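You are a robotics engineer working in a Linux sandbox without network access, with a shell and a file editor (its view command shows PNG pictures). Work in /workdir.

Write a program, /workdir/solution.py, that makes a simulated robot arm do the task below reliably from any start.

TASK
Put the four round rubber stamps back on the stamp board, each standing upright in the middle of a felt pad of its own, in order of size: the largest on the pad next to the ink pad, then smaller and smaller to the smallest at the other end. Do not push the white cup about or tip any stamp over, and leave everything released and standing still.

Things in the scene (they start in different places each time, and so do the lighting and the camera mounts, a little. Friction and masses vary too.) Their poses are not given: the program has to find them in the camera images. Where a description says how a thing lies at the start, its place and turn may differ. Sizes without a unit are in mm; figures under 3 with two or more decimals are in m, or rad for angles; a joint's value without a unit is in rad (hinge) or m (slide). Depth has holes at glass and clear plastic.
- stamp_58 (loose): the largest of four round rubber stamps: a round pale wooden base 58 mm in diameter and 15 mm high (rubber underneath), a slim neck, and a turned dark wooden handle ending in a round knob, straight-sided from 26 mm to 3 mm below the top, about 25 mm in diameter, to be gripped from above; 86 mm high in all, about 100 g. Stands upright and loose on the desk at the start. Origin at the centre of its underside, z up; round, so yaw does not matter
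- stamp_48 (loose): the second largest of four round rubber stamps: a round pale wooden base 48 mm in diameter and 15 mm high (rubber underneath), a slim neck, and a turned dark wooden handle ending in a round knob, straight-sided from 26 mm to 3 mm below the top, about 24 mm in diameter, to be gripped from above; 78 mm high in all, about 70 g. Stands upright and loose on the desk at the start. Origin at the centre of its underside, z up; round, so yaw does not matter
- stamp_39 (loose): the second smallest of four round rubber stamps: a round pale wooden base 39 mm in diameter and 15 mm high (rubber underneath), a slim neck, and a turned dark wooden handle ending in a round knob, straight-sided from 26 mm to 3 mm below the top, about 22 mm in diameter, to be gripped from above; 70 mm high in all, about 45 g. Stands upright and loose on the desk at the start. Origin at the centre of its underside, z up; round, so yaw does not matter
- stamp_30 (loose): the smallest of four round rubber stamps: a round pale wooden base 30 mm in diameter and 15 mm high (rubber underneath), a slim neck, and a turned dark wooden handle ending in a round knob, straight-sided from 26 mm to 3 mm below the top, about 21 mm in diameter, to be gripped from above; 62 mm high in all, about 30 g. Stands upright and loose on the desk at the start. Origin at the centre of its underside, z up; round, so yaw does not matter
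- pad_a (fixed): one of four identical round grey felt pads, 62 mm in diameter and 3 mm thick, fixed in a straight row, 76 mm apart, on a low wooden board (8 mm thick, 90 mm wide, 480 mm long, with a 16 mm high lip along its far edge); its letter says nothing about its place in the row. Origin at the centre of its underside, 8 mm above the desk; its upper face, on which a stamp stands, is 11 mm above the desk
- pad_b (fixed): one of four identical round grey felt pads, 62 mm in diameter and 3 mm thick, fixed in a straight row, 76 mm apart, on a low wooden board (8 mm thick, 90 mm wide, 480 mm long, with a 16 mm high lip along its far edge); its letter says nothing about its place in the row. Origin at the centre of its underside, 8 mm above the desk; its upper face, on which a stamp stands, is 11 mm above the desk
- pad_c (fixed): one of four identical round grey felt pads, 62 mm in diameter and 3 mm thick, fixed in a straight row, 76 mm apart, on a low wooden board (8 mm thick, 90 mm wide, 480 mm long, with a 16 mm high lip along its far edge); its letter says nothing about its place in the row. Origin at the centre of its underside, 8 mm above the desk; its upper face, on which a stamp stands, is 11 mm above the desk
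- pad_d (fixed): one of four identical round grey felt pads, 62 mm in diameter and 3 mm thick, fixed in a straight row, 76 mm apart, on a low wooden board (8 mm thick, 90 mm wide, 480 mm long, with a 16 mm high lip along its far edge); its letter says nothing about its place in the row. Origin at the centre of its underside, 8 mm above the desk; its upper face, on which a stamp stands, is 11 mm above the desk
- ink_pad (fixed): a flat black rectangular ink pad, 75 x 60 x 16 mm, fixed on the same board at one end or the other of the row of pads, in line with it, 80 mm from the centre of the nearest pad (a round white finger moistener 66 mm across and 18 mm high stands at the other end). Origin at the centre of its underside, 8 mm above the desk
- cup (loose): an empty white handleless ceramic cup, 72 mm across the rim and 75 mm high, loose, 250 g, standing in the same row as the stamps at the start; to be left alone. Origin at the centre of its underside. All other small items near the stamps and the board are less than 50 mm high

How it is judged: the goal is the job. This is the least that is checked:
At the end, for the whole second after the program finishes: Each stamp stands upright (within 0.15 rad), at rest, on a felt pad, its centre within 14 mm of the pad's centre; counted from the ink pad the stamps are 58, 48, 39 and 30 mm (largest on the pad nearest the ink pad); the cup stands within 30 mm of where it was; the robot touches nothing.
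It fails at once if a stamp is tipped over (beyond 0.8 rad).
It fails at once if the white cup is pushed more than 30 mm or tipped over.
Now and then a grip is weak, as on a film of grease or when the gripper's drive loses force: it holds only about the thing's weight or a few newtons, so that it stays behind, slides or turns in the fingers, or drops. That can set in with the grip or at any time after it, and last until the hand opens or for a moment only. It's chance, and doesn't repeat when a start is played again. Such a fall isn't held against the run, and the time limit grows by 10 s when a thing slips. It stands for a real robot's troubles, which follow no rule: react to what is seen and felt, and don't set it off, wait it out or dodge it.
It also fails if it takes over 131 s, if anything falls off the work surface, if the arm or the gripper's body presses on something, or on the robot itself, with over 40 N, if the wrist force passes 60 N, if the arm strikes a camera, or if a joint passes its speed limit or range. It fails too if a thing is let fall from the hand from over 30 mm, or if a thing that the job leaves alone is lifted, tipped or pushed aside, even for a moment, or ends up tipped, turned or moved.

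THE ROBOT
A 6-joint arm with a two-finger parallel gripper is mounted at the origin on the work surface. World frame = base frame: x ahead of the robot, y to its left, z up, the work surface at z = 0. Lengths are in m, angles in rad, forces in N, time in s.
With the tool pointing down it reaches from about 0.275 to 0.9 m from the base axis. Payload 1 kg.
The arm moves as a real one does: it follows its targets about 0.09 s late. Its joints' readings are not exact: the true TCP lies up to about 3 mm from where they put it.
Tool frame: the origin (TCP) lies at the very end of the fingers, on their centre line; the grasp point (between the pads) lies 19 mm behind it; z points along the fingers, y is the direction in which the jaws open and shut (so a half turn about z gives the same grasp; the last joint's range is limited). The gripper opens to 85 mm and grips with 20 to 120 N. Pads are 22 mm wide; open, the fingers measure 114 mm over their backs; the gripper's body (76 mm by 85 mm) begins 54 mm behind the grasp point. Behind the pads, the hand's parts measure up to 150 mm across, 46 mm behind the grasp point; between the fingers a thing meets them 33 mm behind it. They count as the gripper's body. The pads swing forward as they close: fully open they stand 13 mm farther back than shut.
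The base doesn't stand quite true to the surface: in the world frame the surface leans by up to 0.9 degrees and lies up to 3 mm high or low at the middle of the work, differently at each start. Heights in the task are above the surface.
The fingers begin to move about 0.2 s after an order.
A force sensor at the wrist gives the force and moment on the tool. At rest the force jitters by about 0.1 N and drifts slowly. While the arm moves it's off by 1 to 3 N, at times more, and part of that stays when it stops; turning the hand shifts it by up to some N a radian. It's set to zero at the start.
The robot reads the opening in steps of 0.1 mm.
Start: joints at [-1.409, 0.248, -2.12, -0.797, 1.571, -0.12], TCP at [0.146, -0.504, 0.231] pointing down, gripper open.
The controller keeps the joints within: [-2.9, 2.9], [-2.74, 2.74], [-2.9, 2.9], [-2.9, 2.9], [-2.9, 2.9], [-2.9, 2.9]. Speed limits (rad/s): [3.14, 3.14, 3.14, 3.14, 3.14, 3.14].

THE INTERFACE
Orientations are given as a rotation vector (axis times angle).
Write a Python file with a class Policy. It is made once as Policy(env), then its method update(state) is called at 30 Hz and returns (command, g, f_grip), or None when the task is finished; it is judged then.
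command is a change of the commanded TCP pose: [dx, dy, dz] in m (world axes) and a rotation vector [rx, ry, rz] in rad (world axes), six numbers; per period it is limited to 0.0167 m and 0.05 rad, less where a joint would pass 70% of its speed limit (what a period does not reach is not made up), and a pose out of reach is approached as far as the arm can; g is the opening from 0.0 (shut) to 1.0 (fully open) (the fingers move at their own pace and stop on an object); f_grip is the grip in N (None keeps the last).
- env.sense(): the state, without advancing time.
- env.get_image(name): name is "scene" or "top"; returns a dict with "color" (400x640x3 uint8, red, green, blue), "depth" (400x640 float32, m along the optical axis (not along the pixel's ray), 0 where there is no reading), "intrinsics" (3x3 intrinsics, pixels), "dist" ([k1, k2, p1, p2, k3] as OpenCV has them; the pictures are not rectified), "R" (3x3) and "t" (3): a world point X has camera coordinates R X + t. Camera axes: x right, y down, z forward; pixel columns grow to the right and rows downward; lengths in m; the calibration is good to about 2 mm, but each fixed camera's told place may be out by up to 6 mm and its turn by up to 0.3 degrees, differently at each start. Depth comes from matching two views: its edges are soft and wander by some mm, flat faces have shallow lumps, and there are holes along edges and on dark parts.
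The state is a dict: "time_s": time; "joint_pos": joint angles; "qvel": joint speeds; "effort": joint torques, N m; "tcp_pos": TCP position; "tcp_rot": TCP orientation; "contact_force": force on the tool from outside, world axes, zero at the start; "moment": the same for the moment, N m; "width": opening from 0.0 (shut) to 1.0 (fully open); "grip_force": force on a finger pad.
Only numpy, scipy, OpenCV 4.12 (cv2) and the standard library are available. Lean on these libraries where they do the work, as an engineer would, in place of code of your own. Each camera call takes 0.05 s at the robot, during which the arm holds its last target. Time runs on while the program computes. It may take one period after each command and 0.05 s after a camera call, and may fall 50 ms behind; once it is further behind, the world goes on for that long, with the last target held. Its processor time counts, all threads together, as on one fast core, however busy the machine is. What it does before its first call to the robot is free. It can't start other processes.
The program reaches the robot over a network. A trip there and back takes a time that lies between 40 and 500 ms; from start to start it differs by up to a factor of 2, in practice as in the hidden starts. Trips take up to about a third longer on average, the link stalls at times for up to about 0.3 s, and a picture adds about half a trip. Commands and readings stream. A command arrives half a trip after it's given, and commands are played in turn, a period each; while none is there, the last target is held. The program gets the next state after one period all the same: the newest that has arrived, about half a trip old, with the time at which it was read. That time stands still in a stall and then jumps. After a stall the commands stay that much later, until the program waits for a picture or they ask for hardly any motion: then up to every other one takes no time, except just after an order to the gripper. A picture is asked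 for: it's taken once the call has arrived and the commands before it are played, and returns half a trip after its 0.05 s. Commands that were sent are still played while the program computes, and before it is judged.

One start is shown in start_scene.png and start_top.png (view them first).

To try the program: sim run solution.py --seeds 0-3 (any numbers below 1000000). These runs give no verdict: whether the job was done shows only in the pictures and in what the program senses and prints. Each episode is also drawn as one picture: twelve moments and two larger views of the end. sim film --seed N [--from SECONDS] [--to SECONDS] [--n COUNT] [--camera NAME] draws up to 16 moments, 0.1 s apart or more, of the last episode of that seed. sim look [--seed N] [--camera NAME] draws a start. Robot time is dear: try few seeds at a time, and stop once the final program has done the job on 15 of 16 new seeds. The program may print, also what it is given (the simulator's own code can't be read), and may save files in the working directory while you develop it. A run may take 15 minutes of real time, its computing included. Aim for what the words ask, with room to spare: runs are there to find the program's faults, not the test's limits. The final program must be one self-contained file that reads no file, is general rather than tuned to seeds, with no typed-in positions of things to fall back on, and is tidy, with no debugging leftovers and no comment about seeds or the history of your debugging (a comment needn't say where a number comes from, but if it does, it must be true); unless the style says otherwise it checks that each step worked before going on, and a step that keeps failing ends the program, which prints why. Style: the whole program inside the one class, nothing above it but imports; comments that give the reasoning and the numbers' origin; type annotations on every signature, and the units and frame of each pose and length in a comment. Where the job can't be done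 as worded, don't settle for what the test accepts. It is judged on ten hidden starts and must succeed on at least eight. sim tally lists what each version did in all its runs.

View /workdir/start_scene.png

View /workdir/start_top.png

```bash
cd /workdir; ls -la; sim --help; sim run --help; sim look --help; sim film --help; nproc; python3 -c "import cv2,scipy,numpy;print(cv2.__version__,scipy.__version__,numpy.__version__)"; python3 -c "import matplotlib"
```

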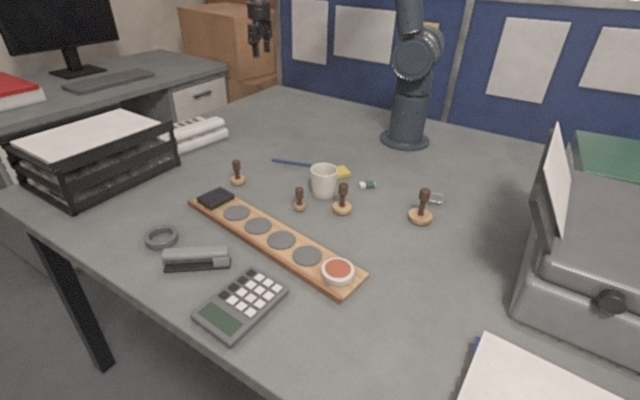

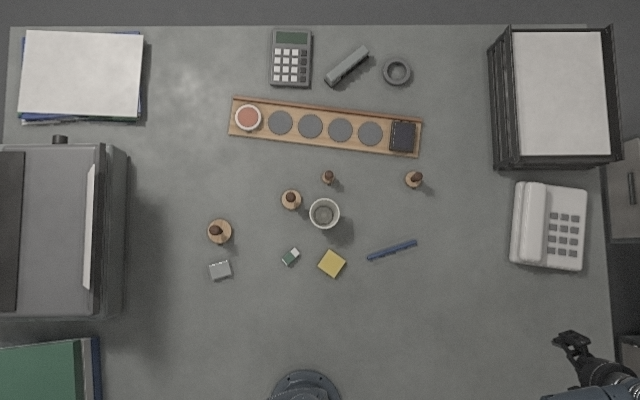

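```text
total 656
drwxr-xr-x  3 agent agent   4096 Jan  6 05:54 .
drwxr-xr-x 23 root  root    4096 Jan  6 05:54 ..
drwxr-xr-x  2 agent agent   4096 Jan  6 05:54 pics
-rw-r--r--  1 agent agent 342522 Jan  1  1970 start_scene.png
-rw-r--r--  1 agent agent 313552 Jan  1  1970 start_top.png
usage: sim [-h] {run,look,film,tally} ...

positional arguments:
  {run,look,film,tally}

options:
  -h, --help            show this help message and exit
usage: sim run [-h] [--seeds SEEDS] [--film] program

positional arguments:
  program

options:
  -h, --help     show this help message and exit
  --seeds SEEDS
  --film
usage: sim look [-h] [--seed SEED] [--camera CAMERA]

options:
  -h, --help       show this help message and exit
  --seed SEED
  --camera CAMERA
usage: sim film [-h] [--seed SEED] [--from START] [--to STOP] [--n N]
                [--camera CAMERA]

options:
  -h, --help       show this help message and exit
  --seed SEED
  --from START
  --to STOP
  --n N
  --camera CAMERA
4
4.12.0 1.16.1 2.3.5
Traceback (most recent call last):
  File "<string>", line 1, in <module>
    import matplotlib
ModuleNotFoundError: No module named 'matplotlib'
```

```bash
cd /workdir; mkdir -p data; cat > cap.py <<'E'
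import numpy as np, pickle, os, time
class Policy:
    def __init__(self, env):
        self.env=env
    def update(self, s):
        d={'state':s,'top':[],'scene':[]}
        for i in range(3):
            for c in ('top','scene'):
                d[c].append(self.env.get_image(c))
                print(c,self.env.sense()['time_s'])
        n=len(os.listdir('/workdir/data'))
        pickle.dump(d,open('/workdir/data/%d_%d.pkl'%(n,os.getpid()),'wb'))
        print(n,s)
        for c in ('top','scene'):
            print({k:v for k,v in d[c][0].items() if k not in('color','depth')})
        return None
E
time sim run cap.py --seeds 0-1; ls data pics
```

```text
seed 0: ran (2.22 s)
  peaks (forces smoothed over 0.04 s; joint_speed as a share of its limit): {'wrist_N': 0.03, 'joint_speed': 0.0}
  printed:
    top 0.1083
    scene 0.25
    top 0.4417
    scene 0.5667
    top 0.7167
    scene 0.8833
    1 {'time_s': 0.0, 'joint_pos': array([-1.40907566,  0.24763797, -2.12014538, -0.79063369,  1.57079179,
           -0.1201025 ]), 'qvel': array([-2.26265056e-05, -7.48882671e-04, -5.32443299e-05, -9.97041601e-04,
           -2.23105440e-03,  5.65247014e-04]), 'effort': array([-6.26236422e-02, -2.77320914e+01,  1.57680148e+01, -3.52008183e+00,
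            1.29552814e-04,  2.12979663e-03]), 'tcp_pos': array([ 0.1457756 , -0.50283308,  0.230063  ]), 'tcp_rot': array([-2.50789554,  1.88478614,  0.00719694]), 'contact_force': array([0., 0., 0.]), 'moment': array([-6.65589026e-05, -9.36505024e-04,  5.66501628e-04]), 'grip_force': 0.0, 'width': 1.0004215456674472}
    {'intrinsics': array([[483.21792852,   0.        , 314.51847237],
           [  0.        , 483.21792852, 191.92964976],
           [  0.        ,   0.        ,   1.        ]]), 'dist': array([0.00373316, 0.        , 0.        , 0.        , 0.        ]), 'R': array([[-0.00732288, -0.99995242, -0.00644395],
           [-0.98958426,  0.00817314, -0.14372264],
           [ 0.14376847,  0.00532437, -0.98959703]]), 't': array([-0.02442451,  0.52339749,  1.10833578])}
    {'intrinsics': array([[371.70793726,   0.        , 316.2679577 ],
           [  0.        , 371.70793726, 196.20778554],
           [  0.        ,   0.        ,   1.        ]]), 'dist': array([0.02111409, 0.        , 0.        , 0.        , 0.        ]), 'R': array([[-0.52945409,  0.84819561,  0.01557478],
           [ 0.47714964,  0.31292216, -0.82122344],
           [-0.70143181, -0.42736861, -0.57039414]]), 't': array([ 0.28008665, -0.21020674,  1.28733557])}
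seed 1: ran (2.02 s)
  peaks (forces smoothed over 0.04 s; joint_speed as a share of its limit): {'wrist_N': 0.07, 'joint_speed': 0.0}
  printed:
    top 0.1
    scene 0.225
    top 0.3417
    scene 0.4417
    top 0.5833
    scene 0.7
    0 {'time_s': 0.0, 'joint_pos': array([-1.40918561,  0.24763216, -2.12674982, -0.79081081,  1.5707156 ,
           -0.12009904]), 'qvel': array([-0.00106067,  0.00046801, -0.00131893,  0.00130239,  0.00049486,
            0.00120095]), 'effort': array([ 2.62483077e-01, -2.78188333e+01,  1.18386383e+01, -3.43340174e+00,
            1.94881383e-02,  4.91116613e-03]), 'tcp_pos': array([ 0.14521185, -0.4998377 ,  0.22734652]), 'tcp_rot': array([-2.50425898,  1.88227435,  0.0145278 ]), 'contact_force': array([0., 0., 0.]), 'moment': array([0.01085463, 0.007236  , 0.00409014]), 'grip_force': 0.0, 'width': 1.0004215456674472}
    {'intrinsics': array([[483.21792852,   0.        , 314.51847237],
           [  0.        , 483.21792852, 191.92964976],
           [  0.        ,   0.        ,   1.        ]]), 'dist': array([0.00373316, 0.        , 0.        , 0.        , 0.        ]), 'R': array([[-0.02032666, -0.99979218, -0.00155477],
           [-0.99000691,  0.02034472, -0.13954361],
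           [ 0.13954624, -0.00129723, -0.99021471]]), 't': array([-0.00451989,  0.51773564,  1.13176725])}
    {'intrinsics': array([[371.70793726,   0.        , 316.2679577 ],
           [  0.        , 371.70793726, 196.20778554],
           [  0.        ,   0.        ,   1.        ]]), 'dist': array([0.02111409, 0.        , 0.        , 0.        , 0.        ]), 'R': array([[-0.49784316,  0.8671833 ,  0.01205469],
           [ 0.46277637,  0.27738038, -0.8419609 ],
           [-0.73347817, -0.41358584, -0.53940387]]), 't': array([ 0.25988968, -0.21082994,  1.27339132])}
2 run
data:
0_889.pkl
1_887.pkl

pics:

real	0m11.346s
user	0m0.024s
sys	0m0.012s
```

```bash
cd /workdir; for s in 2 3 4 5; do sim look --seed $s --camera top; done; ls pics; sim tally
cat > view.py <<'E'
import pickle,sys,cv2,numpy as np,glob
def cloud(im):
    K=im['intrinsics'];h,w=im['depth'].shape
    u,v=np.meshgrid(np.arange(w),np.arange(h))
    n=cv2.undistortPoints(np.stack([u,v],-1).reshape(-1,1,2).astype(np.float32),K,im['dist']).reshape(h,w,2)
    P=np.dstack([n,np.ones((h,w))])*im['depth'][...,None]
    return (P-im['t'])@im['R']
if __name__=='__main__':
  for f in sorted(glob.glob('data/*.pkl')):
    d=pickle.load(open(f,'rb'));rows=[]
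    for c,(x0,x1,y0,y1) in (('top',(170,470,70,290)),('scene',(160,460,110,330))):
        im=d[c][0];P=cloud(im)
        z=cv2.applyColorMap(np.clip((P[...,2]+.015)/.11*255,0,255).astype(np.uint8),cv2.COLORMAP_TURBO);z[im['depth']==0]=0
        rows.append(np.hstack([cv2.resize(a[y0:y1,x0:x1],None,fx=3,fy=3,interpolation=cv2.INTER_NEAREST) for a in (im['color'][...,::-1],z)]))
    cv2.imwrite('v%s.png'%f[5],np.vstack(rows))
E
python3 view.py
```

View /workdir/v0.png

View /workdir/v1.png

```text
picture: /workdir/pics/look_1.png
picture: /workdir/pics/look_2.png
picture: /workdir/pics/look_3.png
picture: /workdir/pics/look_4.png
look_1.png
look_2.png
look_3.png
look_4.png
version 1, cap.py: 2 runs, on seeds 0-1; peak wrist force 0 N, highest fall 0 mm, largest shift of a thing to be left alone 0 mm
The program as it stands hasn't run.
```

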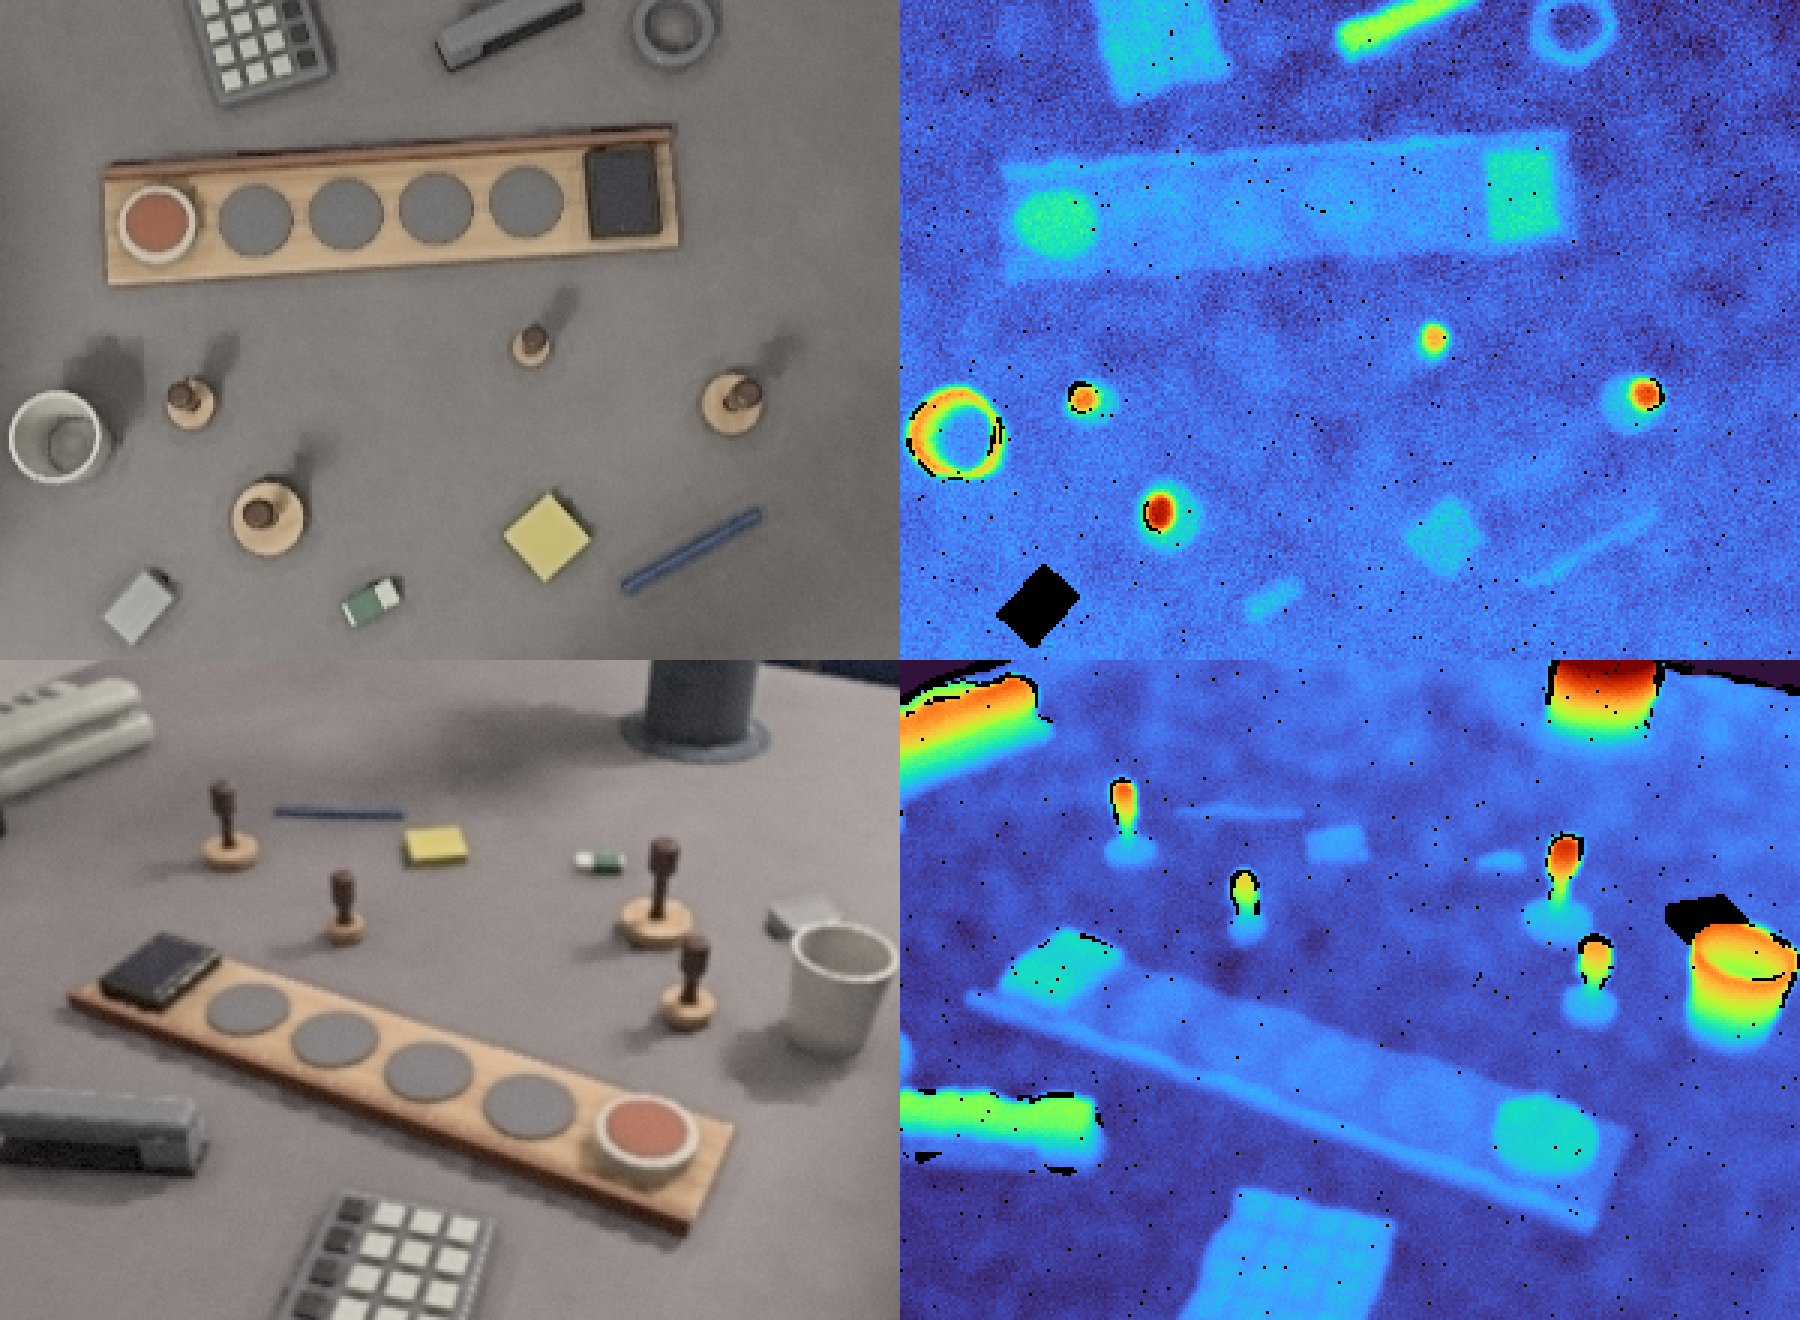

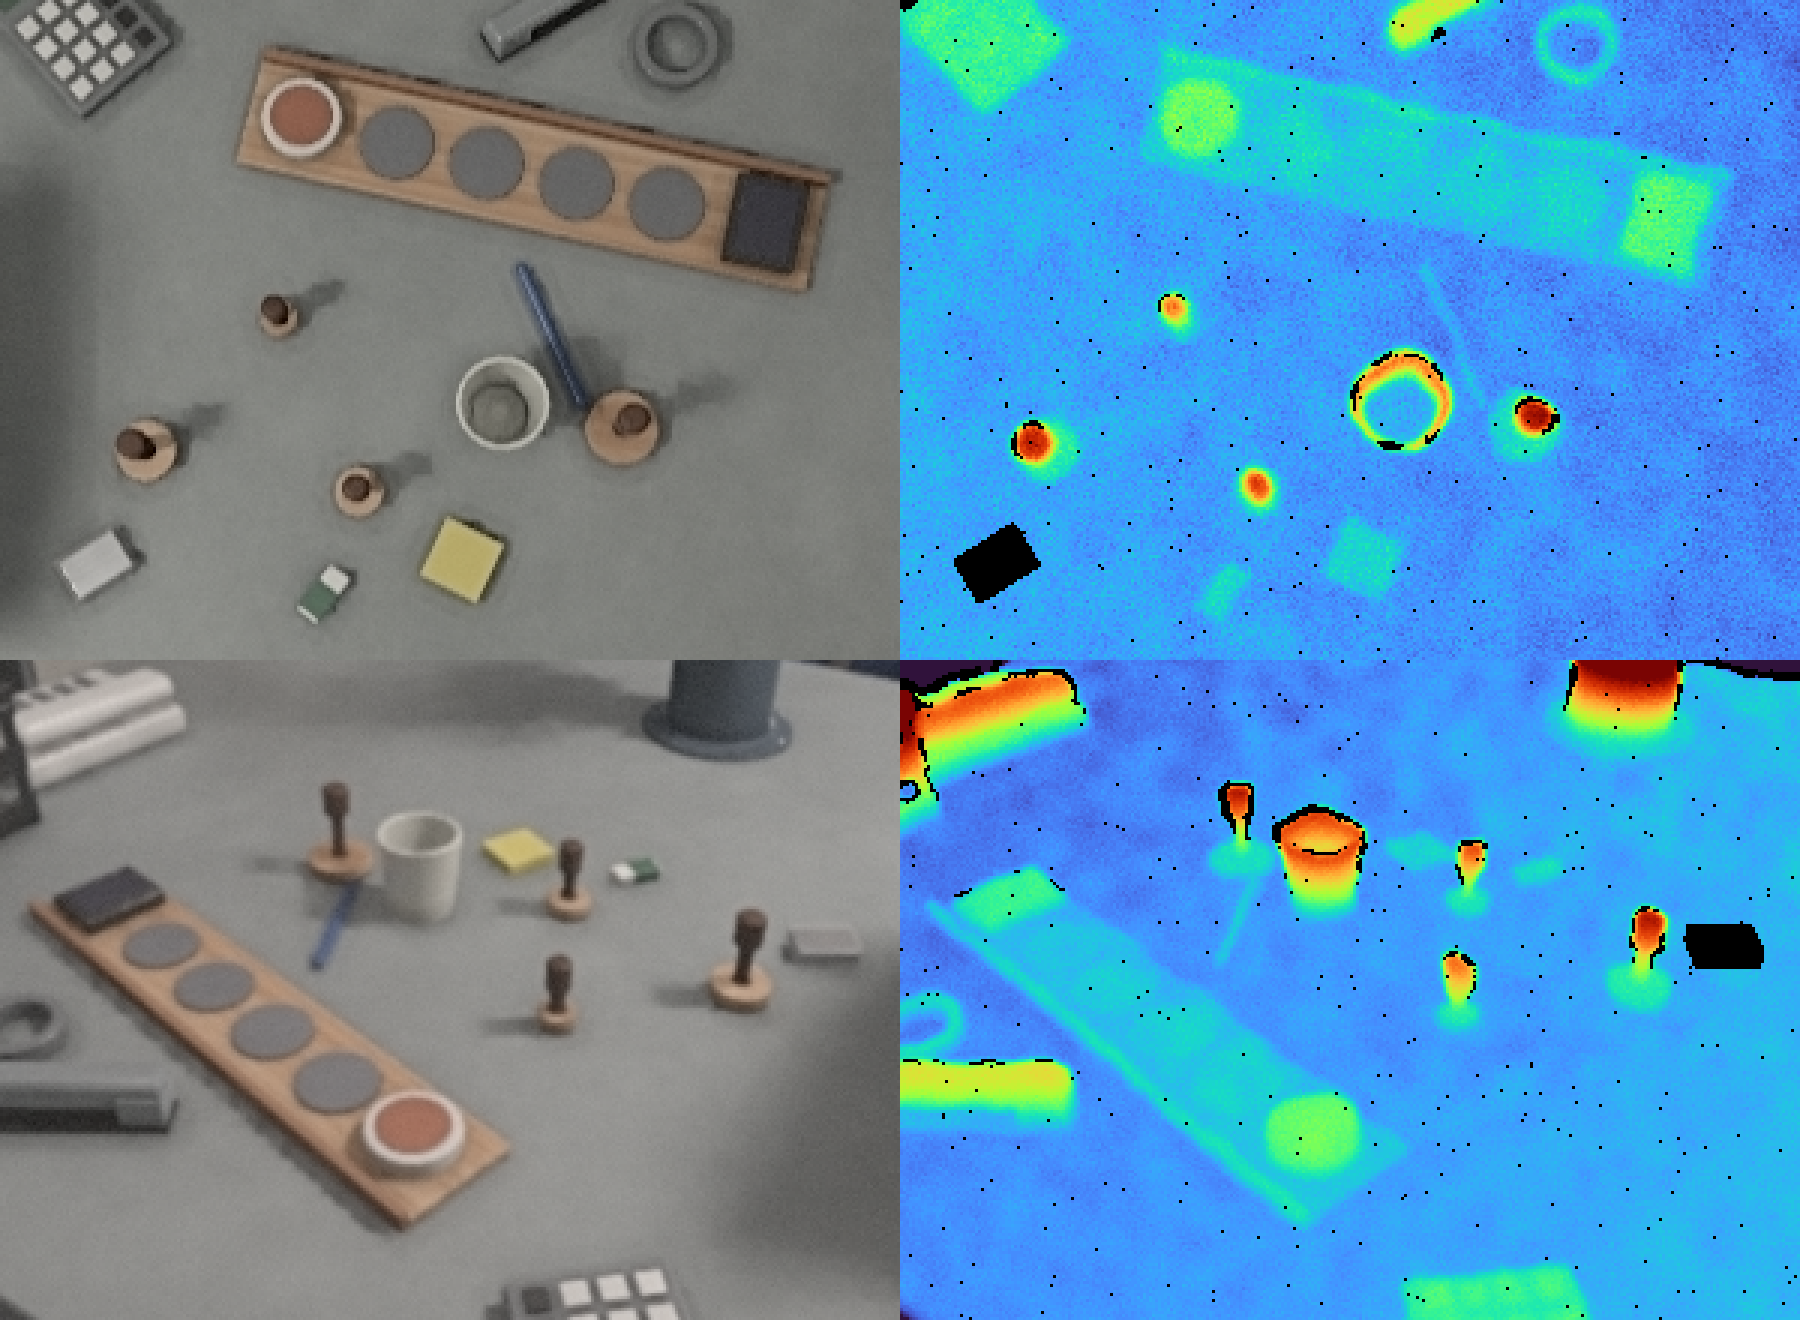

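```bash
cd /workdir; for s in 6 7 8 9 10 11 12 13; do sim look --seed $s --camera top >/dev/null; done; python3 -c "
import cv2,numpy as np
I=[cv2.imread('pics/look_%d.png'%i) for i in range(1,13)];print(I[0].shape)
I=[cv2.resize(i,(640,400)) for i in I]
cv2.imwrite('m.png',np.vstack([np.hstack(I[i:i+3]) for i in range(0,12,3)]))"
```

View /workdir/m.png

```text
(400, 640, 3)
```

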